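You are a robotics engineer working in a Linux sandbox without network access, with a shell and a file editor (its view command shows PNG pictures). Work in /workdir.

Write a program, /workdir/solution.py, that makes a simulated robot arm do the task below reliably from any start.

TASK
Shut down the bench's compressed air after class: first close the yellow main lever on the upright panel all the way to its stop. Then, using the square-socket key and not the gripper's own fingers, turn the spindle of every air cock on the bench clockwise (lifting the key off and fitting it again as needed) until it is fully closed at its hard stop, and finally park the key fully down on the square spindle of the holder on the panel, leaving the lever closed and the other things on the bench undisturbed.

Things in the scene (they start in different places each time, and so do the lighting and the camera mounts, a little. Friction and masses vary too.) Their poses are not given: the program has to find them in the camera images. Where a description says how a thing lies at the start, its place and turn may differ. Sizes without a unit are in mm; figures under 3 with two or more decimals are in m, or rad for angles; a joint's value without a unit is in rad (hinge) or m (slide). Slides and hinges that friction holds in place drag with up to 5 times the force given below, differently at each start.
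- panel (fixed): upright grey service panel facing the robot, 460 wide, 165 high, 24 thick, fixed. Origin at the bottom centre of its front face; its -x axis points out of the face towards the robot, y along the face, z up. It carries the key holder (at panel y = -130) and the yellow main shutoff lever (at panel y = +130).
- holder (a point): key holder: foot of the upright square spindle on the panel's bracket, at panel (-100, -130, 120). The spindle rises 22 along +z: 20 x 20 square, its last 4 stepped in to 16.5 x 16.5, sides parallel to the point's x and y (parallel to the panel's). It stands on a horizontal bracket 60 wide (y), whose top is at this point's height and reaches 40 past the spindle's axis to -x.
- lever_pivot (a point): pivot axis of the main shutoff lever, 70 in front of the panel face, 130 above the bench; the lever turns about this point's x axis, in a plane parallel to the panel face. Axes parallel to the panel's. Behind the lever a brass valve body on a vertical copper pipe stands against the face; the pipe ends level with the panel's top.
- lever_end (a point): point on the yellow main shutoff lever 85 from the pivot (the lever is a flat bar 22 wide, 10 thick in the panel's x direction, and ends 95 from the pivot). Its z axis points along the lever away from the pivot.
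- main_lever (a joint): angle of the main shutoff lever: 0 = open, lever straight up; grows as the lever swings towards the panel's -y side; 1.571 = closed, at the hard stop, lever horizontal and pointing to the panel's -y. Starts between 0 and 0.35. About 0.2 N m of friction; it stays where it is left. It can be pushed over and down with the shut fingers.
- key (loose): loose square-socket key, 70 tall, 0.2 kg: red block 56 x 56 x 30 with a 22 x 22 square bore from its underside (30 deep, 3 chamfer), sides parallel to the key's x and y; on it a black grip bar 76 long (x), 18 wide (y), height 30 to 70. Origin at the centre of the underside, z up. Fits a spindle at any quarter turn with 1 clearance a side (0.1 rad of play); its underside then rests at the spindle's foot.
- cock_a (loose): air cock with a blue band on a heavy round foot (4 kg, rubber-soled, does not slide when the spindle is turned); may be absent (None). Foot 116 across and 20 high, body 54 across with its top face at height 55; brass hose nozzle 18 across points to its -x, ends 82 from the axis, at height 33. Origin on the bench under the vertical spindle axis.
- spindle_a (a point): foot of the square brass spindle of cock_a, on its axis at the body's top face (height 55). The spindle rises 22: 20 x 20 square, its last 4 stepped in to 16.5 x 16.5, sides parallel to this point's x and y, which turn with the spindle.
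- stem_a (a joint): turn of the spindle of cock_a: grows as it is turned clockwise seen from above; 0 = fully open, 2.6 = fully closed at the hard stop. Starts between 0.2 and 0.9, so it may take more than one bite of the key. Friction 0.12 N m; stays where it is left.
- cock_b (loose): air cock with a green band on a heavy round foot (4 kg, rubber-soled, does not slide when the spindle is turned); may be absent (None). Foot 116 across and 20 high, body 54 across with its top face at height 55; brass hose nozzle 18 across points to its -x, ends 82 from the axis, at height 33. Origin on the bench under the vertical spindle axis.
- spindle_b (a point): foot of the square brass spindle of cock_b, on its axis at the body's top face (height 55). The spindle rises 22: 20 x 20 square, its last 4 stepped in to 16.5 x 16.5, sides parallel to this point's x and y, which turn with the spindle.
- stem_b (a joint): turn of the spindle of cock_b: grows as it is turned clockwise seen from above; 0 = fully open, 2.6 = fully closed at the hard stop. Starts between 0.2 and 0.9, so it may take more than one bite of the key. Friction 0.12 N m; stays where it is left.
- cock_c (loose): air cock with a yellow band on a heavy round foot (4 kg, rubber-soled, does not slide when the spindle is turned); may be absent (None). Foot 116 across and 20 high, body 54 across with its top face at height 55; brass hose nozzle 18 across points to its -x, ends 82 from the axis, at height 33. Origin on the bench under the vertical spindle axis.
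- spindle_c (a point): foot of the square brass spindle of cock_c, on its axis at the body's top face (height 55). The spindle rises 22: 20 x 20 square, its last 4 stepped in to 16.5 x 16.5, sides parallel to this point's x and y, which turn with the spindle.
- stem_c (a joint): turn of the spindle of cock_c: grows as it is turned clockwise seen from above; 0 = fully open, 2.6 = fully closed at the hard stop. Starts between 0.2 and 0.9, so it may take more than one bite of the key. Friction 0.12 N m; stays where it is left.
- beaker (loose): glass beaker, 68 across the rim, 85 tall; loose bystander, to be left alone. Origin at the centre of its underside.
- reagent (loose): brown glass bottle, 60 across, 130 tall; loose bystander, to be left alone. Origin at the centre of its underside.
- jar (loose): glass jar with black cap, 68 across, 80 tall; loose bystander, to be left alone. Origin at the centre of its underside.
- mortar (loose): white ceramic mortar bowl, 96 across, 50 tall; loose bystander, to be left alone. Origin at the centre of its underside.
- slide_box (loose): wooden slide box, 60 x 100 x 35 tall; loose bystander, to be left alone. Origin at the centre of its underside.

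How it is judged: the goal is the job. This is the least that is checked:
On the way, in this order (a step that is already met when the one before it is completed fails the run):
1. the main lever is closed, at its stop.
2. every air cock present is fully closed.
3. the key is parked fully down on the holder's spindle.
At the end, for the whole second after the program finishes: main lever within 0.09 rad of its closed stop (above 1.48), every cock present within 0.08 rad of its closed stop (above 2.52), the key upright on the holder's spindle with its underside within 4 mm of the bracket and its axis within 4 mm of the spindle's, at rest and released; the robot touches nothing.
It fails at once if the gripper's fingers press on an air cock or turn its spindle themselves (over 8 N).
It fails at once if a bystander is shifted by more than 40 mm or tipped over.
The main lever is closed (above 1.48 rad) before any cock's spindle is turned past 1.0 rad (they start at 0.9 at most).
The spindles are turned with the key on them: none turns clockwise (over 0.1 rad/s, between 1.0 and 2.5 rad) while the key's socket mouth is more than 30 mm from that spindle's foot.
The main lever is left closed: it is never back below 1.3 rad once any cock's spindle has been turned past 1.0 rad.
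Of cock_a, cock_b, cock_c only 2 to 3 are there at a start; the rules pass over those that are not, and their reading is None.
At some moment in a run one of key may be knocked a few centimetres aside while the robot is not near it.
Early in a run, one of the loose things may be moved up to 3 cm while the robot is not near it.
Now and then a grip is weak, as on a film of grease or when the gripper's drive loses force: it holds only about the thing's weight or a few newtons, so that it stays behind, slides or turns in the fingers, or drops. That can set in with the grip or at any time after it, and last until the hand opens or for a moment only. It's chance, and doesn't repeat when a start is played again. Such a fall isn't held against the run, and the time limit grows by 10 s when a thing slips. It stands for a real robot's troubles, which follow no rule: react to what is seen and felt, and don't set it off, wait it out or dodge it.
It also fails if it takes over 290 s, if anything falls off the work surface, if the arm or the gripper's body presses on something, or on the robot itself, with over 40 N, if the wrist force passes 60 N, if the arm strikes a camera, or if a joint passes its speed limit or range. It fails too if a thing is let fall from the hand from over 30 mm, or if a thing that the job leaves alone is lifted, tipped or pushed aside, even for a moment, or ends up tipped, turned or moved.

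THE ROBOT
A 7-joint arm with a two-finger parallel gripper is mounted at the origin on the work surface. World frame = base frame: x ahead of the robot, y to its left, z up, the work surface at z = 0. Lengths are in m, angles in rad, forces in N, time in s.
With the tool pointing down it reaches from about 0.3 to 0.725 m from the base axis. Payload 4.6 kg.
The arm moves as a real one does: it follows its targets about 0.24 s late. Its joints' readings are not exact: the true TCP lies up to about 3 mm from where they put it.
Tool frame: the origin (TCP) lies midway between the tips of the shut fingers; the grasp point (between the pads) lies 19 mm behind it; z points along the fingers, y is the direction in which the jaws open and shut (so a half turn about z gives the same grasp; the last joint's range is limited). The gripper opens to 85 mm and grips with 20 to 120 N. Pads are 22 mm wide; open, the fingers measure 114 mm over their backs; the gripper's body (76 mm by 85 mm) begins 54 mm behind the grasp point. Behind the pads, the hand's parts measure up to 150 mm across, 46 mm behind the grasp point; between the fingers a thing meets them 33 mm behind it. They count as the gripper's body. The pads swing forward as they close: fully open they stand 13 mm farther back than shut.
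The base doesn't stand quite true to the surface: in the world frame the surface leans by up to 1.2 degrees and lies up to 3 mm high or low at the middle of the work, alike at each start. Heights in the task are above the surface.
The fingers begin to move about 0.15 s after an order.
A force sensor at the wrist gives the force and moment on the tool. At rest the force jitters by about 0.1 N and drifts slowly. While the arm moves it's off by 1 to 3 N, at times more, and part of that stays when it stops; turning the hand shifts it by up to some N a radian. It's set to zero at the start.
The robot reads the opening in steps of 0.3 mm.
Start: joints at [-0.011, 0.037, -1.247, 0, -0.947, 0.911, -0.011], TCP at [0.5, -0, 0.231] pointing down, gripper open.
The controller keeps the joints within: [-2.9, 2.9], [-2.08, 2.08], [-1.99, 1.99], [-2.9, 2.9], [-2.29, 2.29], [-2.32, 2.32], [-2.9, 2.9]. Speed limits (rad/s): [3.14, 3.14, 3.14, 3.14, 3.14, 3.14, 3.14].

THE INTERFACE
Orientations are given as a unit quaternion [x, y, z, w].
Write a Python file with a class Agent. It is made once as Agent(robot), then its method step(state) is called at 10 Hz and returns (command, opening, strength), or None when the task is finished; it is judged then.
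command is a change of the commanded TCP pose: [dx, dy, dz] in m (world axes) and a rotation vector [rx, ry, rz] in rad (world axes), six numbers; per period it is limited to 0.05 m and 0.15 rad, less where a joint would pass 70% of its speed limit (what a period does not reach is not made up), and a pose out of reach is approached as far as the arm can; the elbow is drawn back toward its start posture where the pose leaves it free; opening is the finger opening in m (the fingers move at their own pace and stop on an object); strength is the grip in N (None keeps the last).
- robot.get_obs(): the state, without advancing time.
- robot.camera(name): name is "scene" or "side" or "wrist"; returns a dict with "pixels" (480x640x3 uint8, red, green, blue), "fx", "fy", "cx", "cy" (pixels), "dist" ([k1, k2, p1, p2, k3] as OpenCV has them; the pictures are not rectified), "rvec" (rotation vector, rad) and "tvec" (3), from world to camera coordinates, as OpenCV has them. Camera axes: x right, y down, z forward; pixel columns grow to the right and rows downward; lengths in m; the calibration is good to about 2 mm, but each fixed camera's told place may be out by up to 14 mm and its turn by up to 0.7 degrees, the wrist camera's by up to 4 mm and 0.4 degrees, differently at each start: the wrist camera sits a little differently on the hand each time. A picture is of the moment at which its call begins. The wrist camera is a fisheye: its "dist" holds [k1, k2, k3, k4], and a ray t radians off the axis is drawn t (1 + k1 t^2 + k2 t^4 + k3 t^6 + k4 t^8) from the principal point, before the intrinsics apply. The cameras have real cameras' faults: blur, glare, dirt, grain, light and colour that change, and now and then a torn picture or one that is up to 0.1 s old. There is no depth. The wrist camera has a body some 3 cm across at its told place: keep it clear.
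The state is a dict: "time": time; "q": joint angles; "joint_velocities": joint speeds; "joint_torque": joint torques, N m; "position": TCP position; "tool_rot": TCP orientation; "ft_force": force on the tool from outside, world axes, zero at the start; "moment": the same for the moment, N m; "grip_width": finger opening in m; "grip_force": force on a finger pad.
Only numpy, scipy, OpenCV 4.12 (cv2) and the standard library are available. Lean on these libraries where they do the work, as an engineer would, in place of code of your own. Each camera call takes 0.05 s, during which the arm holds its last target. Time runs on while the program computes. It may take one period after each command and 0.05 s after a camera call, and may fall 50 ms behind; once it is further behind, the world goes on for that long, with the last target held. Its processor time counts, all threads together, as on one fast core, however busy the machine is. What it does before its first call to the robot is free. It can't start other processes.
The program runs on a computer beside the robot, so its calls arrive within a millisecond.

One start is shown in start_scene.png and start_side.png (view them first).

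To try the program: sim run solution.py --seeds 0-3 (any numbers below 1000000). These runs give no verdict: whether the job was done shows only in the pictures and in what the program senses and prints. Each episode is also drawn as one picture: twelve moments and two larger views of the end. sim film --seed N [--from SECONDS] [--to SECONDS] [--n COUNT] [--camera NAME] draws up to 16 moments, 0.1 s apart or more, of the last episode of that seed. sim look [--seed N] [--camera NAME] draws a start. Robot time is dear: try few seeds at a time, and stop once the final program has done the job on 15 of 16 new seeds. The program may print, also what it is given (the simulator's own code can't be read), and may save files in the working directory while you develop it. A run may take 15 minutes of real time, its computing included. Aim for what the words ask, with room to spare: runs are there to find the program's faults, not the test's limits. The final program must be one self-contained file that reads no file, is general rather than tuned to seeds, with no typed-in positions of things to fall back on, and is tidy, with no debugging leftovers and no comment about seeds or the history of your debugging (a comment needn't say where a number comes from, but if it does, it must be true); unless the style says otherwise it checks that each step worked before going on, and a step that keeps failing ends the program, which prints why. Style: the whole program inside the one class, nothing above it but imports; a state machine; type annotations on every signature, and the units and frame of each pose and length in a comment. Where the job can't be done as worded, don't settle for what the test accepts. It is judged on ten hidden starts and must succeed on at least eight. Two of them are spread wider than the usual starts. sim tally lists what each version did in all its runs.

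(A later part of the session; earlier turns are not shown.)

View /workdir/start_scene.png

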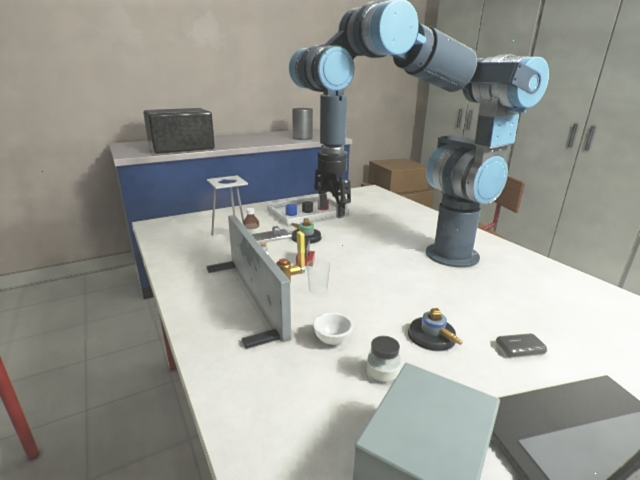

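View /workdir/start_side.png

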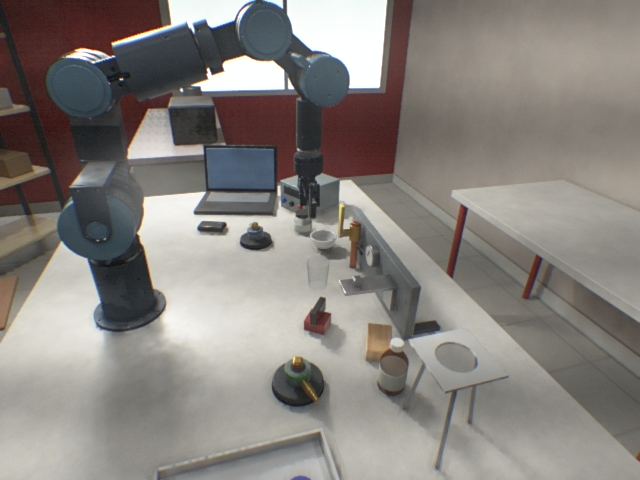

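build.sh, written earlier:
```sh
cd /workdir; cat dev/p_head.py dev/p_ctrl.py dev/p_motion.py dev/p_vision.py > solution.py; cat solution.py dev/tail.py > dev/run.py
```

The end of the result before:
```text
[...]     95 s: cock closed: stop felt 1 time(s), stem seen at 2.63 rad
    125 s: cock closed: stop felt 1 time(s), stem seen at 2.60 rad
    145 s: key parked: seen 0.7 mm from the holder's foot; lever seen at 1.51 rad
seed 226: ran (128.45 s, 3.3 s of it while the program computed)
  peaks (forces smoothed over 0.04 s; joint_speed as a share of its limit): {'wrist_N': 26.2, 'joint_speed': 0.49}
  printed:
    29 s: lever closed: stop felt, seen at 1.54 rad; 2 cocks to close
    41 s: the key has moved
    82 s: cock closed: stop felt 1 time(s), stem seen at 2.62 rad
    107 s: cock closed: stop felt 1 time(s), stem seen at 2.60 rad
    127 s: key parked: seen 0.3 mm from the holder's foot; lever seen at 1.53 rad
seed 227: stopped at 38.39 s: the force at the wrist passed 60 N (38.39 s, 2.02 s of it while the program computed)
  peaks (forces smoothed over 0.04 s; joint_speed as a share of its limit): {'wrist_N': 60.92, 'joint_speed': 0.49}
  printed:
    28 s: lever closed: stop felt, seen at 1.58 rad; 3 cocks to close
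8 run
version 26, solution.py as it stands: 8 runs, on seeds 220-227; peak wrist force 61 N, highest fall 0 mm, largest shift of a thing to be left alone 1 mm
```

```bash
cd /workdir && sim film --seed 227 --from 31 --to 38.4 --n 12 --camera wrist
```

View /workdir/pics/part_80_227.png

```text
picture: /workdir/pics/part_80_227.png
```

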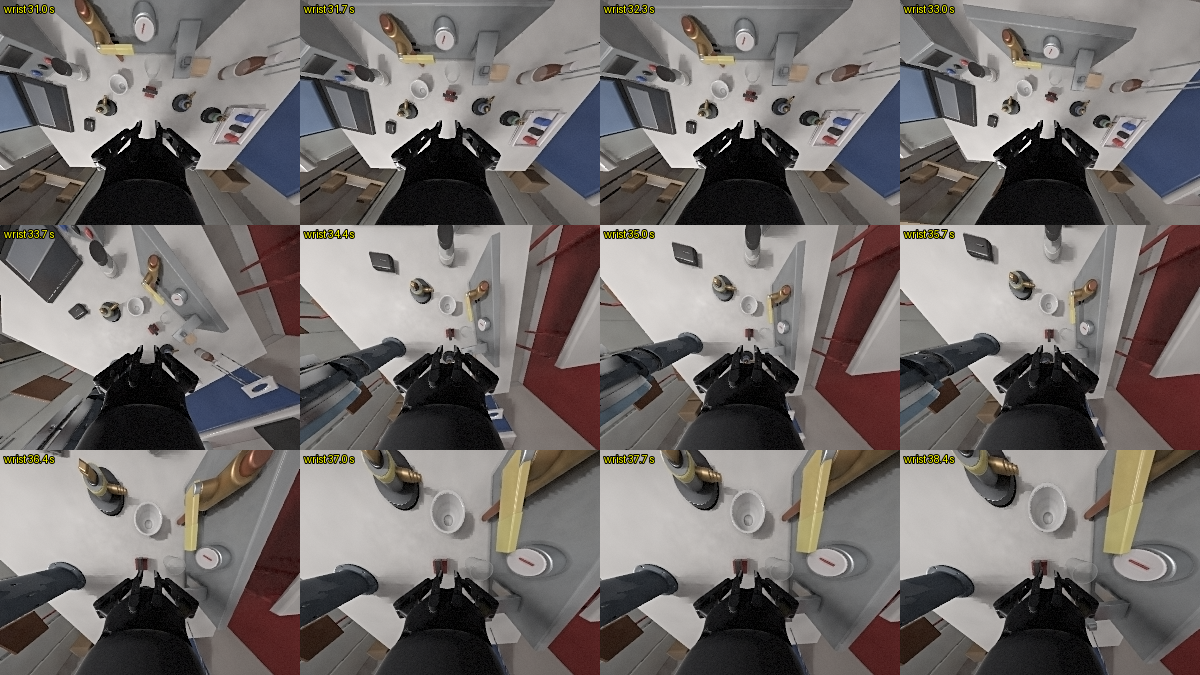

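```bash
cd /workdir && cat dev/p_head.py dev/p_ctrl.py
```

```bash
cd /workdir && cat dev/p_motion.py; cat dev/tail.py; cat dev/build.sh; cat dev/stoptail.py
```

```text
from collections import Counter
from collections.abc import Generator
from itertools import product
from typing import Any

import cv2
import numpy as np
from scipy import fft, ndimage
from scipy.optimize import least_squares
from scipy.spatial import KDTree
from scipy.spatial.transform import Rotation


class Agent:
    """Closes the main lever, closes every air cock with the key, and parks the key.

    A state machine: each state is a generator method that yields once per control period and
    returns the name of the next state.

    Lengths are in m, angles in rad, forces in N, torques in N m, times in s. Frames:
    - world: the robot's base frame.
    - bench: the world frame leaned and raised so that the work surface is z = 0.
    - hand: origin at the TCP, z back up the fingers, y along the jaws' travel, x to the camera.
    - panel, cock, key: as in the task; the holder's frame is the panel's moved to HOLDER.
    A thing's pose is (x, y, z, yaw, joint) in the bench frame, where joint is the lever's angle,
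    the stem's turn, or the key's pitch in the fingers. A toppled key's pose is that of the middle
    of its block, with yaw towards its bar and its tilt from upright as joint. A hand pose is
    (x, y, z, yaw, pitch, roll) in the bench frame; with pitch = roll = 0 the fingers point down.
    """

    # Boxes as (x0, x1, y0, y1, z0, z1), m. In the panel frame:
    SLAB = (0.0, 0.024, -0.23, 0.23, 0.0, 0.165)
    BRACKET = (-0.14, 0.0, -0.16, -0.10, 0.113, 0.12)
    CLOSED_LEVER = (-0.075, -0.065, 0.035, 0.145, 0.119, 0.141)
    FITTINGS = ((-0.11, -0.09, -0.14, -0.12, 0.12, 0.142),  # holder spindle
                (-0.04, 0.0, -0.135, -0.125, 0.0, 0.113),  # bracket's brace
                (-0.08, -0.04, 0.118, 0.142, 0.118, 0.142),  # lever's shaft
                (-0.042, 0.0, 0.11, 0.15, 0.095, 0.165),  # valve
                (-0.034, -0.008, 0.117, 0.143, 0.0, 0.095),  # pipe
                (-0.024, 0.0, -0.03, 0.03, 0.08, 0.15))  # pressure gauge
    LEVER = (-0.005, 0.005, -0.011, 0.011, 0.025, 0.095)  # upright, from the pivot
    # In the key frame:
    KEY_BLOCK = (-0.028, 0.028, -0.028, 0.028, 0.0, 0.03)
    KEY_BAR = (-0.038, 0.038, -0.009, 0.009, 0.03, 0.07)

    # The ways in which a toppled key can rest, as (kind, tilt from upright in rad).
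    FALLEN = (("key_on_side", 1.571), ("key_on_side", 2.03), ("key_on_side", 3.142), ("key_on_end", 1.249),
              ("key_on_end", 1.571))

    PIVOT = np.array([-0.07, 0.13, 0.13])  # m, panel frame
    HOLDER = np.array([-0.10, -0.13, 0.12])  # m, panel frame
    SEAT = 0.055  # m above the bench, foot of a cock's spindle
    SPINDLE = 0.022  # m, height of a spindle
    HOVER = 0.081  # m above the bench, the key's underside just over a cock's spindle
    STEM_STOP = 2.6  # rad
    PLAY = 0.1  # rad that the key turns on a spindle, from its middle, before it drives it
    QUARTER = np.pi / 2  # rad

    CAMERA_OFFSET = np.array([0.078, -0.0075, 0.0])  # m, hand frame, seen from above
    MAX_STEP, MAX_TURN = 0.037, 0.14  # m and rad per period, within what the controller passes on
    SHOULDER = 0.296  # m above the bench
    HAND_LENGTH = 0.368  # m from the TCP to the wrist's last bending joint
    STRETCH = (0.3, 0.78)  # m, least and most distance of that joint from the shoulder
    WRIST_RANGE = 2.75  # rad of hand yaw to either side of the arm's plane
    LEAN = 0.9  # rad, the most that the hand leans when it sets a toppled key upright
    DEEP_GRIP, HIGH_GRIP = 0.046, 0.054  # m of the TCP above the key's underside
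    SOFT_GRIP, FIRM_GRIP = 25.0, 120.0  # N
    SENSOR_HEIGHT = 0.2  # m from the TCP up to the point about which the wrist's moment is given
    HIGH = 0.29  # m, TCP height (bench frame) that clears everything, the open lever too
    LOW = 0.19  # m, TCP height that clears everything once the lever is closed
    CARRY = 0.225  # m, the same with the key in the hand
    # Hand poses (x, y, yaw; m, rad, bench frame) from which the bench is surveyed.
    SURVEY = ((0.48, 0.0, 0.0), (0.48, 0.0, 1.5), (0.42, 0.24, 0.3), (0.36, 0.0, 0.0),
              (0.42, -0.24, -0.3), (0.48, 0.0, -1.5))

    # Spread of the calibration: camera shift (m) and turn (rad) in the camera frame, and the
    # bench's lean about world x and y (rad) and its height (m).
    CALIB_SIGMA = np.array([0.002] * 3 + [0.004] * 3 + [0.01, 0.01, 0.002])
    CELL = 0.003  # m, side of a cell of the top-down maps
    MAP_ORIGIN = complex(0.17, -0.576)  # m, bench x + iy of the maps' first cell
    MAP_SHAPE = (240, 384)  # cells along bench x and y

    MAX_FAULTS = 5  # of one kind since a cock was last closed, after which the program gives up

    def __init__(self, robot: Any) -> None:
        """Set up the models and the machine; nothing is known yet of where things are."""
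        self.robot = robot
        self.models = self._build_models()
        self.states = {"survey": self._survey, "close_lever": self._close_lever, "find_key": self._find_key,
                       "right_key": self._right_key, "grasp_key": self._grasp_key, "set_down": self._set_down,
                       "choose": self._choose, "look_at_cock": self._look_at_cock, "make_room": self._make_room,
                       "push_cock": self._push_cock, "fit_key": self._fit_key, "tow_cock": self._tow_cock,
                       "turn": self._turn, "park_key": self._park_key, "check_end": self._check_end}
        self.machine = self._run()
        self.faults: Counter = Counter()
        self.obs: dict = {}
        self.calib = np.zeros(9)  # laid out as CALIB_SIGMA
        self.sent: tuple[np.ndarray, np.ndarray] | None = None  # commanded TCP place (m) and rotation, world frame
        self.target = np.zeros(6)  # commanded hand pose
        self.opening = 0.085  # m
        self.strength = self.FIRM_GRIP  # N
        self.tare = np.zeros(6)  # force (N) and moment (N m) out of contact, world axes
        self.views: list[dict] = []  # of the survey
        self.panel: np.ndarray | None = None  # pose
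        self.structure = np.zeros((0, 3))  # m, bench frame, points on the panel and its fittings
        self.bystanders = np.zeros((0, 3))  # m, bench frame, points on them
        self.felt = np.zeros((0, 3))  # m, bench frame, points on unseen things that the hand met near the key
        self.bump: np.ndarray | None = None  # m, bench frame, where the hand last met something
        self.obstacles = np.zeros((0, 3))  # m, bench frame, the points that the present plan keeps clear of
        self.cocks: list[dict] = []
        self.key = np.zeros(5)  # pose at which the key was last known to be
        self.key_kind = "key"  # or one of the kinds in FALLEN
        self.missed: list[np.ndarray] = []  # m, bench frame, places at which a last look did not show the key
        self.carrying = False
        self.lever_least = 1.42  # rad, the least angle at which the lever may be seen and count as closed
        self.lever_in_doubt = False  # after a bump or a tight grasp, until it is seen again
        self.grip_height = self.DEEP_GRIP  # m
        self.grip = np.zeros(3)  # m, from the TCP to the held key's origin, along the key's axes
        self.grip_seen = np.zeros(4)  # the same and the key's pitch (rad), as seen when it was grasped
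        self.cock: dict = {}  # the one being worked on
        self.bite: tuple[float, float] | None = None  # hand yaws (rad) at which it starts and must end
        self.tow: np.ndarray | None = None  # m, bench frame, by which the fitted key is to slide the cock
        self.push: dict | None = None  # plan for sliding it without fitting the key

    def step(self, state: dict) -> tuple[np.ndarray, float, float] | None:
        """Run the machine for a period; gives the TCP's change of pose (m, rad, world frame)."""
        self.obs = state
        if self.sent is None:
            self._resync()
        if self.carrying and not self._empty():
            self.key[:2] = self._measured()[:2]
        if next(self.machine, "finished") == "finished":
            return None
        bench_rot, bench_shift = self._bench(self.calib)
        place = bench_rot @ self.target[:3] + bench_shift
        rot = bench_rot @ self._hand_rot(self.target) * [1, -1, -1]
        command = np.r_[place - self.sent[0], Rotation.from_matrix(rot @ self.sent[1].T).as_rotvec()]
        command /= max(1.0, np.linalg.norm(command[:3]) / self.MAX_STEP, np.linalg.norm(command[3:]) / self.MAX_TURN)
        self.sent = self.sent[0] + command[:3], Rotation.from_rotvec(command[3:]).as_matrix() @ self.sent[1]
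        return command, self.opening, self.strength

    # ------------------------------------------------------------------ the machine

    def _run(self) -> Generator:
        """Go from state to state until the job is done or a step keeps failing."""
        state = "survey"
        try:
            while state != "done":
                state = yield from self.states[state]()
        except RuntimeError as reason:
            self._report(f"gave up in state {state}: {reason}")

    def _report(self, what: str) -> None:
        """Print a line of the run's report."""
        print(f"{self.obs['time']:.0f} s: {what}")

    def _fault(self, what: str) -> None:
        """Note that a step failed; ends the program if it keeps failing."""
        self.faults[what] += 1
        self._report(what)
        if self.faults[what] >= self.MAX_FAULTS:
            raise RuntimeError(f"{what}, {self.MAX_FAULTS} times")

    def _survey(self) -> Generator:
        """Look over the bench, calibrate the wrist camera, and find the panel, the cocks and the key."""
        self.views = yield from self._sweep()
        self.panel = self._search_panel(self.views)
        found = self._search_cocks(self.views)
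        things = [("panel", self.panel, (0.01, 0.01, 0, 0.05, 0.1))]
        things += [("cock", pose, (0.01, 0.01, 0, 0, 0.3)) for score, pose in found if score > 1.2]
        support, self.panel = self._fit(self.views, things, (5, 4, 3, 2, 2, 2), calibrate=True)[0]
        self._resync()
        self.cocks = []
        for score, pose in found:
            fit, pose = self._fit(self.views, [("cock", pose, (0.01, 0.01, 0, 0, 0.3))], (4, 3, 2))[0]
            if fit < 0.6 and (fit > 0.45 or (fit > 0.3 and score > 0.85)):
                fit, pose, _ = yield from self._measure_cock(pose, self.HIGH, self.target[3])
            if fit >= 0.6 and all(np.linalg.norm(pose[:2] - cock["pose"][:2]) > 0.1 for cock in self.cocks):
                pose[3:] = self._nozzle_yaw(self.views, pose), 0.55
                self.cocks.append({"pose": pose, "status": "open", "stops": 0, "bites": 0})
        if support < 0.5 or not 2 <= len(self.cocks) <= 3:
            self._fault("the survey did not show the panel and two or three cocks")
            return "survey"
        self.key = self._search_key(self.views[2:], 0.0)
        self.obstacles = self.structure = self._panel_points()
        for cock, yaw in product(self.cocks, np.arange(0, np.pi, 0.2)):
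            hand = np.r_[cock["pose"][:2], self.SEAT + self.DEEP_GRIP, yaw, 0.0, 0.0]
            if self._clearance(hand, 0.018, None) < 0.006:  # the knuckles must pass over the fittings
                self.grip_height = self.HIGH_GRIP
        self.bystanders = self._search_bystanders(self.views)
        return "close_lever"

    def _close_lever(self) -> Generator:
        """Push the lever over and down with the shut fingers until its stop is felt, then look at it."""
        self.opening = 0.0
        angle, drag = self.panel[4] - 0.25, [0.0]
        yield from self._travel(self._lever_pose(angle), self.HIGH - 0.03)
        if (yield from self._move(self._lever_pose(angle), 0.08)):
            self._zero_force()
            while angle < 1.72:
                push = np.linalg.norm(self._force())
                if 1.25 < angle < 1.44:
                    drag.append(push)
                if push > (np.median(drag) + 8.0 if angle >= 1.44 else 35.0):
                    break
                angle += 0.045 if angle < 1.36 else 0.012 if angle < 1.48 else 0.005
                self.target = self._lever_pose(angle)
                yield
        yield from self._move(self._lifted(self.target[2] + 0.04), settle=False)
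        closed = yield from self._lever_closed(self.LOW if angle > 1.48 else self.HIGH)
        if not (closed and 1.48 < angle < 1.72):
            self._fault("the lever did not reach its stop")
            return "close_lever"
        self.lever_least = self.panel[4] - 0.07  # the camera's error in this angle is alike at each look
        self._report(f"lever closed: stop felt, seen at {self.panel[4]:.2f} rad; {len(self.cocks)} cocks to close")
        return "find_key"

    def _find_key(self) -> Generator:
        """Measure the key where it was last known to be; if it is not there, search the whole bench."""
        self.opening, self.carrying = 0.04, False
        if self.lever_in_doubt and not (yield from self._lever_closed(self.HIGH)):
            self._fault("the lever was knocked off its stop")
            return "close_lever"
        for _ in range(2):
            near = self.key
            support, kind, key = yield from self._measure_key(near)
            if support > 0.55:
                self.key, self.key_kind = key, kind
                if np.linalg.norm(key[:2] - near[:2]) < 0.03:
                    return "grasp_key" if kind == "key" else "right_key"
        self._fault("the key is not seen where it was expected")
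        views = yield from self._sweep()
        self.key = self._locate_key(views, (0.0, self.SEAT, self.HOLDER[2]))[2]
        return "find_key"

    def _right_key(self) -> Generator:
        """Take a toppled key by its block, swing it towards upright, and put it down in the open."""
        self._fault("the key lies toppled")
        plan = self._plan_righting()
        if plan is None:
            raise RuntimeError("the hand cannot get at the toppled key without hitting something")
        take, put = plan
        self.opening = 0.085
        yield from self._travel(self._backed(take), self.CARRY)
        reached = yield from self._move(self._backed(take), 0.1)
        if reached and (yield from self._key_still_there()) is not False and (yield from self._move(take, 0.03)):
            yield from self._close_fingers(self.FIRM_GRIP)
            yield from self._move(self._lifted(self.CARRY), 0.1, settle=False)
            if self.obs["grip_width"] > 0.045:
                yield from self._travel(put, self.CARRY)
                if (yield from self._move(put, 0.08)):
                    self._zero_force()
                    yield from self._lower(put[2] - 0.03, put[2] - 0.004)
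                self.key = np.r_[put[:2], 0.0, put[3], 0.0]
        self.opening = 0.085
        yield from self._wait(10)
        yield from self._move(self._backed(self.target), 0.06, settle=False)
        return "find_key"

    def _grasp_key(self) -> Generator:
< truncated lines 261-631 >
...s(opening))
        if grip is not None:
            gap = min(gap, self._box_gap(points @ self._rot("z", hand[3]) - grip, [self.KEY_BLOCK, self.KEY_BAR]))
        return gap

    @staticmethod
    def _box_gap(points: np.ndarray, boxes: list[tuple]) -> float:
        """Least distance (m, at most 0.02, negative inside) between points and boxes in the same frame."""
        limits = np.reshape(boxes, (-1, 3, 2))
        points = points[((points > limits[..., 0].min(0) - 0.02) & (points < limits[..., 1].max(0) + 0.02)).all(1)]
        outside = np.maximum(limits[..., 0] - points[:, None], points[:, None] - limits[..., 1])
        distance = np.linalg.norm(np.maximum(outside, 0.0), axis=2) + np.minimum(outside.max(2), 0.0)
        return float(distance.min(initial=0.02))

    def _swing_gap(self, hand: np.ndarray, grip: np.ndarray, points: np.ndarray) -> float:
        """Least gap (m) between points (m, bench frame) and the key while the hand at a pose turns it into line."""
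        yaws = hand[3] - self._wrap(hand[3] - self.key[3], np.pi) * np.array([0.25, 0.5, 0.75])
        return min(self._box_gap((points - hand[:3]) @ self._rot("z", yaw) - grip, [self.KEY_BLOCK, self.KEY_BAR])
                   for yaw in yaws)

    def _gap(self, poses: np.ndarray, opening: float, grip: np.ndarray | None, enough: float) -> float:
        """Least clearance (m) over hand poses; the search ends at the first that has less than enough (m)."""
        gap = 0.02
        for pose in poses:
            gap = min(gap, self._clearance(pose, opening, grip))
            if gap < enough:
                break
        return gap

    def _way_up(self, hand: np.ndarray, opening: float, grip: np.ndarray | None,
                enough: float = -1.0) -> tuple[float, list[np.ndarray]]:
        """Gap (m) and hand poses of the best way from a pose to carrying height: aside if need be, then up.

        Ways with less of a gap than enough (m) are passed over.
        """
        best: tuple[float, list[np.ndarray]] = (-np.inf, [])
        least = enough
        slack = max(0.007 - self._clearance(hand, opening, grip), 0.0)  # a step aside has no more room than its start
        steps = ((0.012, 0.0), (0.025, 0.0), (0.045, 0.0), (0.06, 0.03), (0.08, 0.0), (0.09, 0.034))  # m aside, m up
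        asides = [(length * np.cos(heading), length * np.sin(heading), rise)
                  for length, rise in steps for heading in self.panel[3] + np.arange(8) * np.pi / 4]
        for aside in [(0.0, 0.0, 0.0), *asides]:
            corner = hand + [*aside, 0, 0, 0]
            top = np.r_[corner[:2], max(self.CARRY, corner[2]), corner[3:]]
            up = self._gap(np.linspace(corner, top, 14), opening, grip, least)
            if up < least:
                continue
            side = self._gap(np.linspace(hand, corner, 8), opening, grip, max(enough, least - slack))
            if side >= max(enough, least - slack):
                best, least = (min(up, side), [hand, corner, top]), min(up, side + slack) + 0.001
                if least > 0.0065:
                    break
        return best

    def _plan_grasp(self) -> dict | None:
        """The plainest grasp of the key that has room, with the ways in and out.

        Close to an obstacle the hand may hold the bar higher or off its middle, lean about the
        jaws' axis, or come twisted against the bar, which the closing fingers then turn into line.
        A grasp with little room, or one that rubs the key on a fitting, is kept only if none is better.
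        """
        options = []
        for flip, twist, along, height, pitch in product(
                (-2, -1, 0, 1, 2), (0, 0.3, -0.3, 0.55, -0.55, 0.8, -0.8), (0, 0.013, -0.013, 0.025, -0.025),
                {self.grip_height, self.HIGH_GRIP}, np.arange(-6, 6) * 0.2):
            hand = np.r_[self._place(self.key, np.array([along, 0.0, height])),
                         self.key[3] + flip * np.pi + twist, pitch, 0.0]
            turned = abs(hand[3] - self._yaw_range(self.key, 0.0)[0])
            if turned < 2.4:
                skew = abs(twist) + 20 * abs(along) + 20 * (height - self.grip_height) + 1.5 * abs(pitch)
                options.append((skew + 0.01 * turned, skew, hand))
        points = self._all_points(self.key)
        local = (points - self.key[:3]) @ self._rot("z", self.key[3])
        self.obstacles = points[(abs(local - [0, 0, 0.035]) > [0.042, 0.032, 0.04]).any(1)]  # none where the key stands
        bar = self._place(self.key, self._box_edges(self.KEY_BAR, 0.002)[:, 0])
        lift = 0.025 if self.key[2] > 0.04 else 0.006  # off a spindle, or off the bench
        loose = np.concatenate([self.bystanders, self.felt])
        standing = self._box_gap((loose - self.key[:3]) @ self._rot("z", self.key[3]), [self.KEY_BLOCK, self.KEY_BAR])
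        best, enough, least_swing = None, 0.002, min(0.004, standing - 0.001)
        for index in np.argsort([option[0] for option in options]):
            _, skew, hand = options[index]
            local = (bar - hand[:3]) @ self._hand_rot(hand)
            between = local[(abs(local[:, 0]) < 0.013) & (local[:, 2] > -0.002)]
            opening = 2 * abs(between[:, 1]).max() + (0.012 if skew else 0.016)
            if opening > 0.08 or between[:, 2].max() > 0.045:
                continue
            rise = self.key[2] + 0.076 - hand[2] + 0.011 * abs(hand[4])
            backed = self._backed(hand, rise / np.cos(hand[4]))
            gap = self._gap(np.linspace(hand, backed, 4), opening, None, enough)
            if gap < enough:
                continue
            grip = (self.key[:3] - hand[:3]) @ self._rot("z", hand[3])
            grip[:2] = np.copysign(np.hypot(*grip[:2]), grip[0]), 0.0
            rubs = self._swing_gap(hand, grip, self.obstacles) < 0.0
            if (rubs and best) or self._swing_gap(hand, grip, loose) < least_swing:
                continue
            gap_in, way_in = self._way_up(backed, opening, None, enough)
            if gap_in < enough:
                continue
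            gap_out, way_out = self._way_up(hand + [0, 0, lift, 0, 0, 0], 0.018, grip, enough)
            if gap_out >= enough:
                best = {"plain": not skew, "opening": opening, "grip": grip,
                        "way_in": way_in[::-1] + [hand], "way_out": way_out}
                enough = 0.005
                if not rubs and min(gap, gap_in, gap_out) >= enough:
                    break
        return best

    def _plan_righting(self) -> tuple[np.ndarray, np.ndarray] | None:
        """Hand poses at which to take the toppled key and from which to lower it onto the bench.

        The hand leans towards the key's bar to take it and the other way to put it down, so that it
        falls onto its underside. Without room for that, it is only moved into the open, on its side.
        """
        self.obstacles = self._all_points(self.key)
        heading, tilt = self._yaw_range(self.key, 0.0)[0], self.key[4]
        turn = self._wrap(self.key[3] - heading, 2 * np.pi)
        facing = 1.0 if abs(turn) < 2.3 else -1.0  # whether the camera is on the bar's side
        yaw = heading + (turn if facing > 0 else self._wrap(turn, np.pi))
        for lean in np.linspace(np.clip(tilt - 1.31, 0.0, 0.75), -0.3, 8):
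            take = np.r_[self.key[:3], yaw, facing * lean, 0.0]
            if self._leaning_gap(take) > 0.003:
                break
        else:
            return None
        goal = 0.4 if tilt - lean - self.LEAN < 0.55 else min(tilt, 2.03)
        swung = max(lean - tilt + goal, -self.LEAN)
        height = self._rest_height(self.key_kind, tilt - lean + swung) + 0.012
        return take, self._plan_put(height, facing * swung, facing * 0.75)

    def _plan_put(self, height: float, pitch: float, next_pitch: float) -> np.ndarray:
        """Hand pose at a free place, TCP at height (m), yawed to have room at pitch and at next_pitch (rad)."""
        self.obstacles = self._all_points()
        place = self._free_place()
        yaws = np.linspace(*self._yaw_range(place, 2.0), 17)
        merit = -0.002 * abs(yaws - self.target[3])
        for weight, lean in ((2.0, pitch), (1.0, next_pitch)):
            merit += [weight * self._leaning_gap(np.r_[place[:2], height, yaw, lean, 0.0]) for yaw in yaws]
            merit += 0.04 * np.minimum(lean * np.cos(yaws - yaws.mean()), 0.0)  # leaning to the base cramps the arm
        return np.r_[place[:2], height, yaws[np.argmax(merit)], pitch, 0.0]

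    def _leaning_gap(self, hand: np.ndarray) -> float:
        """Least gap (m) of the open hand at a pose, drawn back from it, and on the way up from both."""
        return min(self._clearance(pose + [0, 0, rise, 0, 0, 0], 0.085, None)
                   for pose in (hand, self._backed(hand)) for rise in np.arange(0.0, 0.14, 0.02))

    def _plan_bite(self, cock: np.ndarray) -> tuple[float, float] | None:
        """Hand yaws (rad) at which to fit the key on a cock and beyond which not to turn it."""
        self.obstacles = self.structure
        low, high = self._yaw_range(cock, self.WRIST_RANGE)
        yaws = np.arange(high, low, -0.03)
        gaps = np.array([self._clearance(self._hand_at(cock, self.SEAT, yaw), 0.018, self.grip) for yaw in yaws])
        needed = self.STEM_STOP - cock[4] + self.PLAY
        first = high - (high - (cock[3] - cock[4])) % self.QUARTER
        for margin in (0.005, 0.0025):
            windows, bites = ndimage.label(gaps > margin)[0], []
            for start in np.arange(first, low, -self.QUARTER):
                window = windows[np.argmin(abs(yaws - start))]
                span = yaws[windows == window]
                end = max(span.min(), start - needed - 0.3)
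                hover = self._hand_at(cock, self.HOVER, start)
                finishes = start - end > needed + 0.06
                repeats = np.ptp(span) > self.QUARTER + self.PLAY and start - end > 3 * self.PLAY
                if window and (finishes or repeats) and self._way_up(hover, 0.018, self.grip)[0] > 0.002:
                    bites.append((min(start - end, needed + 0.29), -abs(start - self.target[3]), start, end))
            if bites:
                return max(bites)[2:]
        return None

    def _plan_slides(self, cock: np.ndarray) -> list[tuple[float, float]]:
        """Straight slides (length in m, heading in rad) that give the key room around a cock, shortest first."""
        self.obstacles = self._all_points(cock)
        low = KDTree(self.obstacles[self.obstacles[:, 2] < 0.07, :2])
        high = KDTree(self.structure[self.structure[:, 2] < 0.145, :2])
        axis, nozzle = cock[None, :2], self._place(cock, np.outer(np.arange(-0.074, -0.05, 0.005), [1, 0, 0]))[:, :2]
        # Foot and nozzle keep 8 mm from other things, or at least come no nearer than they are.
        parts = [(part, min(radius + 0.008, low.query(part)[0].min() - 0.0003))
                 for part, radius in ((axis, 0.058), (nozzle, 0.009))]
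        slides = []
        for heading in np.arange(0, 2 * np.pi, 0.06):
            for length in np.arange(0.005, 0.14, 0.005):
                shift = length * np.array([np.cos(heading), np.sin(heading)])
                if any(low.query(part + shift)[0].min() < least for part, least in parts):
                    break
                if high.query(cock[:2] + shift)[0] > 0.046:
                    slides.append((length, heading))
                    break
        return sorted(slides)

    def _plan_tow(self, cock: np.ndarray, slides: list[tuple[float, float]]) -> tuple[float, np.ndarray] | None:
        """Hand yaw (rad) at which the key fits on a cock, and the shift (m, bench frame) by which to tow it.

        The shift is a little longer than the slide, since the key leans in the fingers as it pulls.
        """
        low, high = self._yaw_range(cock, self.WRIST_RANGE)
        first = high - (high - (cock[3] - cock[4])) % self.QUARTER
        yaws = [yaw for fit in np.arange(first, low, -self.QUARTER) for yaw in (fit, fit - 0.05, fit + 0.05)
                if self._way_up(self._hand_at(cock, self.HOVER, yaw), 0.018, self.grip, 0.0025)[1]]
        for (length, heading), yaw in product(slides, yaws):
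            shift = (length + 0.007) * np.array([np.cos(heading), np.sin(heading), 0.0])
            seated = self._hand_at(cock, self.SEAT, yaw)
            if self._gap(np.linspace(seated, seated + np.r_[shift, 0, 0, 0], 8), 0.018, self.grip, 0.0025) >= 0.0025:
                return yaw, shift
        return None

    def _plan_push(self, cock: np.ndarray, slides: list[tuple[float, float]]) -> dict | None:
        """The way in and the last hand pose for pushing a cock along one of the slides with the key's block."""
        middle = self._yaw_range(cock, 0.0)[0]
        # The lower the key, the less the push twists it in the fingers; the highest clears the nozzle.
        for (margin, height), (length, heading), aside, quarter in product(
                ((0.003, 0.034), (0.003, 0.045), (0.0, 0.045)), slides,
                (0.0, 0.012, -0.012, 0.022, -0.022), (1, 3, 0, 2)):
            frame = np.r_[cock[:3], heading]
            yaw = middle + self._wrap(heading + quarter * self.QUARTER - middle, 2 * np.pi)
            spout = -np.exp(1j * (cock[3] - heading)) * np.linspace(0.03, 0.082, 8)
            on_nozzle = ((spout.real < -0.012) & (abs(spout.imag - aside) < 0.043)).any()
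            if abs(yaw - middle) > self.WRIST_RANGE or (on_nozzle and height < 0.045):
                continue
            start, rest, end = (self._hand_at(self._place(frame, np.array([along, aside, 0.0])), height, yaw)
                                for along in (-0.06, length - 0.063, length - 0.05))
            if self._gap(np.linspace(start, end, 8), 0.018, self.grip, margin) < margin:
                continue
            gap, way_in = self._way_up(start, 0.018, self.grip)
            from_behind = (way_in[1] - start)[:2] @ (end - start)[:2] <= 0.0
            if from_behind and min(gap, self._way_up(rest, 0.018, self.grip)[0]) >= margin:
                return {"way_in": way_in[::-1], "end": end}
        return None

    def _free_place(self) -> np.ndarray:
        """A place (m, bench frame) near the hand that is clear of the obstacles and bare in the survey."""
        clutter = np.maximum(*(abs(self._top_maps(self.views, height)["edge"]) for height in (0.01, 0.07)))
        clutter = ndimage.maximum_filter(ndimage.gaussian_filter(clutter, 2.0), round(0.16 / self.CELL))
        places = self._map_places()
        cost = clutter + 0.3 * abs(places - complex(*self.target[:2])) + 1.0 * abs(places)
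        known = KDTree(self.obstacles[:, :2]).query(np.dstack([places.real, places.imag]), distance_upper_bound=0.1)[0]
        cost += 30.0 * np.maximum(0.1 - known, 0.0)
        cost[(abs(places) < 0.35) | (abs(np.angle(places)) > 0.8)] = np.inf
        place = places.flat[np.argmin(cost)]
        return np.array([place.real, place.imag, 0.0])
```

```text
    # ------------------------------------------------------------------ motion

    def _hand_rot(self, pose: np.ndarray) -> np.ndarray:
        """Rotation from the hand frame into the bench frame, for a hand pose."""
        return self._rot("z", pose[3]) @ self._rot("y", pose[4]) @ self._rot("x", pose[5])

    def _measured(self) -> np.ndarray:
        """The hand pose that the joints' readings give."""
        bench_rot, bench_shift = self._bench(self.calib)
        rot = bench_rot.T @ Rotation.from_quat(self.obs["tool_rot"]).as_matrix() * [1, -1, -1]
        angles = Rotation.from_matrix(rot).as_euler("ZYX")
        angles[0] = self.target[3] + self._wrap(angles[0] - self.target[3], 2 * np.pi)
        return np.r_[(self.obs["position"] - bench_shift) @ bench_rot, angles]

    def _resync(self) -> None:
        """Take the measured pose of the resting, unloaded arm for the commanded one."""
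        self.sent = np.array(self.obs["position"]), Rotation.from_quat(self.obs["tool_rot"]).as_matrix()
        self.target = self._measured()

    def _zero_force(self) -> None:
        """Take the present force and moment for those out of contact."""
        self.tare = np.r_[self.obs["ft_force"], self.obs["moment"]]

    def _force(self) -> np.ndarray:
        """Contact force on the tool (N, world axes)."""
        return self.obs["ft_force"] - self.tare[:3]

    def _torque(self) -> float:
        """Contact moment (N m) about the vertical; positive when it resists a clockwise turn."""
        return float(self.obs["moment"][2] - self.tare[5])

    def _lifted(self, height: float) -> np.ndarray:
        """The commanded hand pose, raised to height (m, bench frame) if it is lower."""
        return np.r_[self.target[:2], max(height, self.target[2]), self.target[3:]]

    def _backed(self, hand: np.ndarray, distance: float = 0.06) -> np.ndarray:
        """A hand pose drawn back along its fingers by distance (m)."""
        return hand + np.r_[distance * self._hand_rot(hand)[:, 2], 0.0, 0.0, 0.0]

    @staticmethod
    def _wait(periods: int) -> Generator:
        """Hold the target for some control periods."""
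        for _ in range(periods):
            yield

    def _move(self, goal: np.ndarray, speed: float = 0.22, settle: bool = True) -> Generator:
        """Move in a line to a hand pose at a mean speed (m/s); backs off and gives False on a bump."""
        start, change = self.target.copy(), goal - self.target
        seconds = max(np.linalg.norm(change[:3]) / speed, abs(change[3]) / 0.8, abs(change[4:]).max() / 0.4)
        if max(abs(start[4]), abs(goal[4])) > 0.3:  # a leaning hand asks much more speed of the joints
            seconds = max(seconds, np.linalg.norm(change[:3]) / 0.13, abs(change[3]) / 0.45)
        periods = int(np.ceil(seconds * 10)) + 2
        before, passed = np.r_[self.obs["ft_force"], self.obs["moment"]], [start] * 6
        for period in range(1, periods + (7 if settle else 1)):
            self.target = start + change * (0.5 - 0.5 * np.cos(np.pi * min(period / periods, 1.0)))
            passed.append(self.target)
            yield
            if np.linalg.norm(self.obs["ft_force"]) > max(np.linalg.norm(before[:3]), 3.0) + 12.0:
                self.bump = self._contact(self.obs["ft_force"] - before[:3], self.obs["moment"] - before[3:])
                self.target, self.lever_in_doubt = passed[-7], True
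                yield from self._wait(6)
                return False
        return True

    def _contact(self, force: np.ndarray, moment: np.ndarray) -> np.ndarray:
        """Where (m, bench frame) a force (N) with its moment (N m) acts: where its line enters the hand."""
        hand = self._measured()
        rot, boxes = self._hand_rot(hand), self._hand_boxes(self.obs["grip_width"])
        nearest = self.SENSOR_HEIGHT * rot[:, 2] + np.cross(force, moment) / (force @ force)
        line = nearest + np.outer(np.arange(-0.25, 0.25, 0.002), force / np.linalg.norm(force))
        gaps = [max(self._box_gap(point[None] @ rot, boxes), 0.002) for point in line]
        return hand[:3] + line[np.argmin(gaps)]

    def _travel(self, goal: np.ndarray, height: float) -> Generator:
        """Rise to height (m, bench frame), cross over to above a hand pose, and stay at that height."""
        while True:
            above = np.r_[goal[:2], height, goal[3:]]
            risen = self.target[2] > height - 0.001 or (yield from self._move(self._lifted(height), settle=False))
            if risen and (yield from self._move(above)):
                break
            self._fault("the hand met something where the way should be free")
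            height += 0.02
        if self._held_back():
            self._resync()
            yield from self._move(above, 0.1)
        if self._held_back():
            self._resync()

    def _held_back(self) -> bool:
        """Whether a joint's limit or the arm's reach has kept the resting hand short of its target."""
        error = self._measured() - self.target
        return bool(np.linalg.norm(error[:3]) > 0.005 or abs(error[3:]).max() > 0.015)

    def _follow(self, poses: list[np.ndarray], speed: float) -> Generator:
        """Move through hand poses at speed (m/s); if held up, goes back the way it came and gives False."""
        passed = [self.target.copy()]
        for pose in poses:
            if np.allclose(pose, self.target, atol=0.0005):
                continue
            if not (yield from self._move(pose, speed)) or self._held_back():
                if self._held_back():
                    self._resync()
                for back in passed[::-1]:
                    yield from self._move(back, speed)
                return False
            passed.append(pose)
        return True

    def _comply(self) -> None:
        """Let the target give way sideways to the contact force."""
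        force = self._force()[:2]
        excess = max(np.linalg.norm(force) - 1.5, 0.0)
        self.target[:2] += force / (excess + 1.5) * min(excess * 4e-5, 0.0004)

    def _lower(self, floor: float, slow_from: float) -> Generator:
        """Lower the held key until it rests on something (True) or the TCP is at floor (m, bench frame).

        Below slow_from (m, bench frame) it creeps, since the arm is stiff and follows its target late.
        """
        heights = []
        while self.target[2] > floor and not self._empty():
            height = self._measured()[2]
            self.target[2] -= 0.0006 if self.target[2] > slow_from else 0.00022
            self.target[3] += np.clip(self._torque() * 0.02, -0.005, 0.005) * (abs(self._torque()) > 0.08)
            self._comply()
            if self._force()[2] > 4.0:
                self.target[2] = max(self.target[2], height - 0.0005)
                heights.append(height)
            if len(heights) >= 6 and heights[-6] - height < 0.0003:
                return True
            yield
        return False

    def _wrench(self) -> Generator:
        """Force (N) and moment (N m) in world axes, averaged over three periods."""
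        total = np.zeros(6)
        for _ in range(3):
            total += np.r_[self.obs["ft_force"], self.obs["moment"]] / 3
            yield
        return total

    def _slide_on(self, seat: float) -> Generator:
        """From just above a spindle, work the key down to its foot at height seat (m, bench frame).

        If the key stands on an edge, the wrist's moment shows on which side, and the key hops that way.
        """
        seated, yaw = seat - self.grip[2], self.target[3]
        self._zero_force()
        for twist in (0.0, 0.0, 0.0, 0.12, 0.12, -0.12, -0.12, 0.0):
            if not (yield from self._lower(seated - 0.009, seated + 0.005)):
                return False
            stuck = self._measured()
            if stuck[2] < seated + 0.009:
                self.grip[2] = seat - stuck[2]
                return True
            loaded = yield from self._wrench()
            self.target[2] = stuck[2] + 0.0012
            yield from self._wait(5)
            self.tare = yield from self._wrench()
            force, moment = np.split(loaded - self.tare, 2)
            moment -= np.cross([0.0, 0.0, self.grip[2] - self.SENSOR_HEIGHT], force)
            side = np.array([-moment[1], moment[0]])
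            self.target[:2] += 0.0014 * side / (np.linalg.norm(side) + 1e-9)
            self.target[3] = yaw + twist
            yield from self._wait(3)
        return False

    def _draw_off(self, height: float) -> Generator:
        """Raise the TCP to height (m, bench frame), giving way to the spindle and easing off if it binds."""
        for _ in range(60):
            if self.target[2] >= height:
                break
            if self._force()[2] > -15.0:
                self.target[2] = min(self.target[2] + 0.002, height)
            self.target[3] += np.clip(self._torque() * 0.02, -0.005, 0.005)
            self._comply()
            yield
        yield from self._wait(4)

    def _close_fingers(self, strength: float) -> Generator:
        """Close gently on the key, ease it up and squeeze with strength (N); grips anew if that feels weak.

        The pads swing forward as they squeeze, which would press a resting key hard onto its support.
        """
        opening, height = self.opening, self.target[2]
        self._zero_force()
        while True:
            self.opening = 0.0
            for period in range(16):
                self.strength = float(np.interp(period, (8, 11), (self.SOFT_GRIP, strength)))
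                self.target[2] = height + np.interp(period, (5, 8), (0.0, 0.003))
                self._comply()
                yield
            if self._firm() or self._empty():
                return
            self._fault("the grip feels weak")
            self.target[2], self.opening = height, opening
            yield from self._wait(8)

    def _release(self, opening: float = 0.03) -> Generator:
        """Let go of the key, opening (m) no wider than there is sure to be room for."""
        self.opening, self.carrying = opening, False
        yield from self._wait(6)

    def _empty(self) -> bool:
        """Whether the fingers have shut further than the key lets them."""
        return self.obs["grip_width"] < 0.012

    def _firm(self) -> bool:
        """Whether the pads press about as hard as they should."""
        return self.obs["grip_force"] > 0.65 * self.strength

    def _holding(self) -> bool:
        """Whether the fingers grip firmly and stand as they do on the key's bar."""
        return self._firm() and not self._empty() and self.obs["grip_width"] < 0.022

    @staticmethod
    def _yaw_range(place: np.ndarray, spread: float) -> tuple[float, float]:
        """Hand yaws (rad) within spread of the arm's plane when it reaches to place (m, bench frame)."""
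        heading = float(np.arctan2(place[1], place[0]))
        return heading - spread, heading + spread

    def _look_from_above(self, place: np.ndarray, height: float, yaw: float) -> Generator:
        """A view with the camera over place (m, bench frame), the TCP at height (m), and about yaw (rad)."""
        yaw = np.clip(yaw, *self._yaw_range(place, 1.2))
        hand = np.r_[place[:3] - self._rot("z", yaw) @ self.CAMERA_OFFSET, yaw, 0.0, 0.0]
        hand[:2] *= max(1.0, 0.3 / np.linalg.norm(hand[:2]))  # the arm reaches no nearer to its base
        yield from self._travel(hand, height)
        return (yield from self._look())

    def _sweep(self) -> Generator:
        """Views from all the survey's poses."""
        views = []
        for x, y, yaw in self.SURVEY:
            yield from self._travel(np.array([x, y, 0.0, yaw, 0.0, 0.0]), self.HIGH)
            views.append((yield from self._look()))
        return views

    def _look(self) -> Generator:
        """A wrist view from where the hand rests: the median of three pictures."""
        yield
        shots = [self.robot.camera("wrist") for _ in range(3)]
        first, second, third = (shot["pixels"] for shot in shots)
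        median = np.maximum(np.minimum(first, second), np.minimum(np.maximum(first, second), third))
        return self._make_view(shots[-1], median)

    def _lever_pose(self, angle: float) -> np.ndarray:
        """Hand pose at which the shut fingers' tip touches the lever when it stands at angle (rad)."""
        touch = self.PIVOT + self._rot("x", angle) @ [0.0, 0.011, 0.072] + [0.0, 0.01, 0.0]
        far = np.linalg.norm(self._place(self.panel, self.PIVOT)[:2]) - 0.66
        return np.r_[self._place(self.panel, touch), self.panel[3], -np.clip(3.0 * far, 0.0, 0.25), 0.0]

    def _hand_at(self, place: np.ndarray, height: float, yaw: float) -> np.ndarray:
        """Hand pose that holds the key over place (m, bench frame), its underside at height (m), at yaw (rad)."""
        return np.r_[np.r_[place[:2], height] - self._rot("z", yaw) @ self.grip, yaw, 0.0, 0.0]


import pickle,time
Base=Agent
class Agent(Base):
    def __init__(s,robot):
        super().__init__(robot); s.log=[]; s.shots=[]; s.tag=''; s.name='/workdir/data/r_%d.pkl'%(time.time()*1e6%1e12)
        np.set_printoptions(precision=4,suppress=True,linewidth=200)
        def wrap(n,f):
            def g():
                s.tag=n; t=s.obs['time']; r=yield from f(); n=='choose' or print('%.0f %s -> %s'%(t,n,r), s.note(n)); return r
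            return g
        s.states={n:wrap(n,f) for n,f in s.states.items()}
    def note(s,n):
        if n=='survey': return '%s calib %s cocks %s'%(s.panel,s.calib,[((c['pose'][:3]-s.panel[:3])@s._rot('z',s.panel[3]))[:2].round(3).tolist() for c in s.cocks])
        if n=='close_lever': return '%.3f'%s.panel[4]
        if n in('find_key','check_end'): return '%s %s'%(s.key,s.mk)
        if n=='look_at_cock': return '%s sup %.2f stops %d bite %s held %s'%(s.cock['pose'],s.mc,s.cock['stops'],np.array(s.bite),s.hk)
        if n=='push_cock': return str(s.hk)
        if n=='make_room': return str(s.tow)
        if n=='grasp_key': return '%s %s'%(s.grip,s.grip_seen)
        L=[l for l in s.log if l[1]==n][-150:]
        if n in('fit_key','park_key'): return 'at %s off %s'%(s._measured()[2]+s.grip[2] if n=='fit_key' else '',(s.so*1000).round(1))
        if n=='turn': return 'peakM %.2f'%max(l[4][5] for l in L)
        return ''
    big=mk=mc=hk=0; so=np.zeros(4)
    def _slide_on(s,seat):
        s.hops=0; a=s.target.copy(); r=yield from super()._slide_on(seat); m=s._measured(); s.so=np.r_[m[:2]-a[:2],m[2]+s.grip[2]-seat,m[3]-a[3],s.hops/2000]; return r
    def _plan_righting(s):
        r=super()._plan_righting(); print('righting',r); return r
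    def _plan_grasp(s):
        r=super()._plan_grasp()
        if r and not r['plain']: print('skew',r)
        return r
    def _note_bump(s):
        print('bump',s.bump); super()._note_bump()
    def _wrench(s):
        s.hops+=1; return (yield from super()._wrench())
    def _measure_key(s,n):
        s.mk=yield from super()._measure_key(n); s.mk=(round(float(s.mk[0]),2),*s.mk[1:]); return s.mk
    def _measure_cock(s,*a):
        r=yield from super()._measure_cock(*a); s.mc=r[0]; return r
    def _held_key(s,v):
        r=super()._held_key(v); s.hk=(round(float(r[0]),2),((r[1]-s.grip_seen)*1000).round(1)); return r
    def _make_view(s,shot,px):
        s.shots.append(dict(shot,pixels=px,obs=s.obs,hand=s._measured(),calib=s.calib.copy(),tag=s.tag,panel=s.panel)); return super()._make_view(shot,px)
    def step(s,st):
        try: r=super().step(st)
        except Exception:
            import traceback; print(traceback.format_exc()); r=None
        s.log.append((st['time'],s.tag,s.target.copy(),s._measured(),np.r_[st['ft_force'],st['moment']],st['grip_width'],st['grip_force']))
        if np.linalg.norm(st['ft_force'])>42 and not s.big: s.big=1; print('BIG',st['time'],s.name); pickle.dump((s.shots,s.log),open(s.name,'wb'))
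        if r is None or st['time']>280:
            print(s.name); pickle.dump((s.shots,s.log),open(s.name,'wb')); return None
        return r
cd /workdir; cat dev/p_head.py dev/p_ctrl.py dev/p_motion.py dev/p_vision.py > solution.py; cat solution.py dev/tail.py > dev/run.py

Logged=Agent
class Agent(Logged):
    skew=False
    def step(s,st):
        r=super().step(st)
        s.skew|=s.tag=='set_down'
        if r is not None and (any(c['status']=='closed' for c in s.cocks) or (s.skew and s.tag=='look_at_cock')): pickle.dump((s.shots,s.log),open(s.name,'wb')); print(s.name); return None
        return r
```

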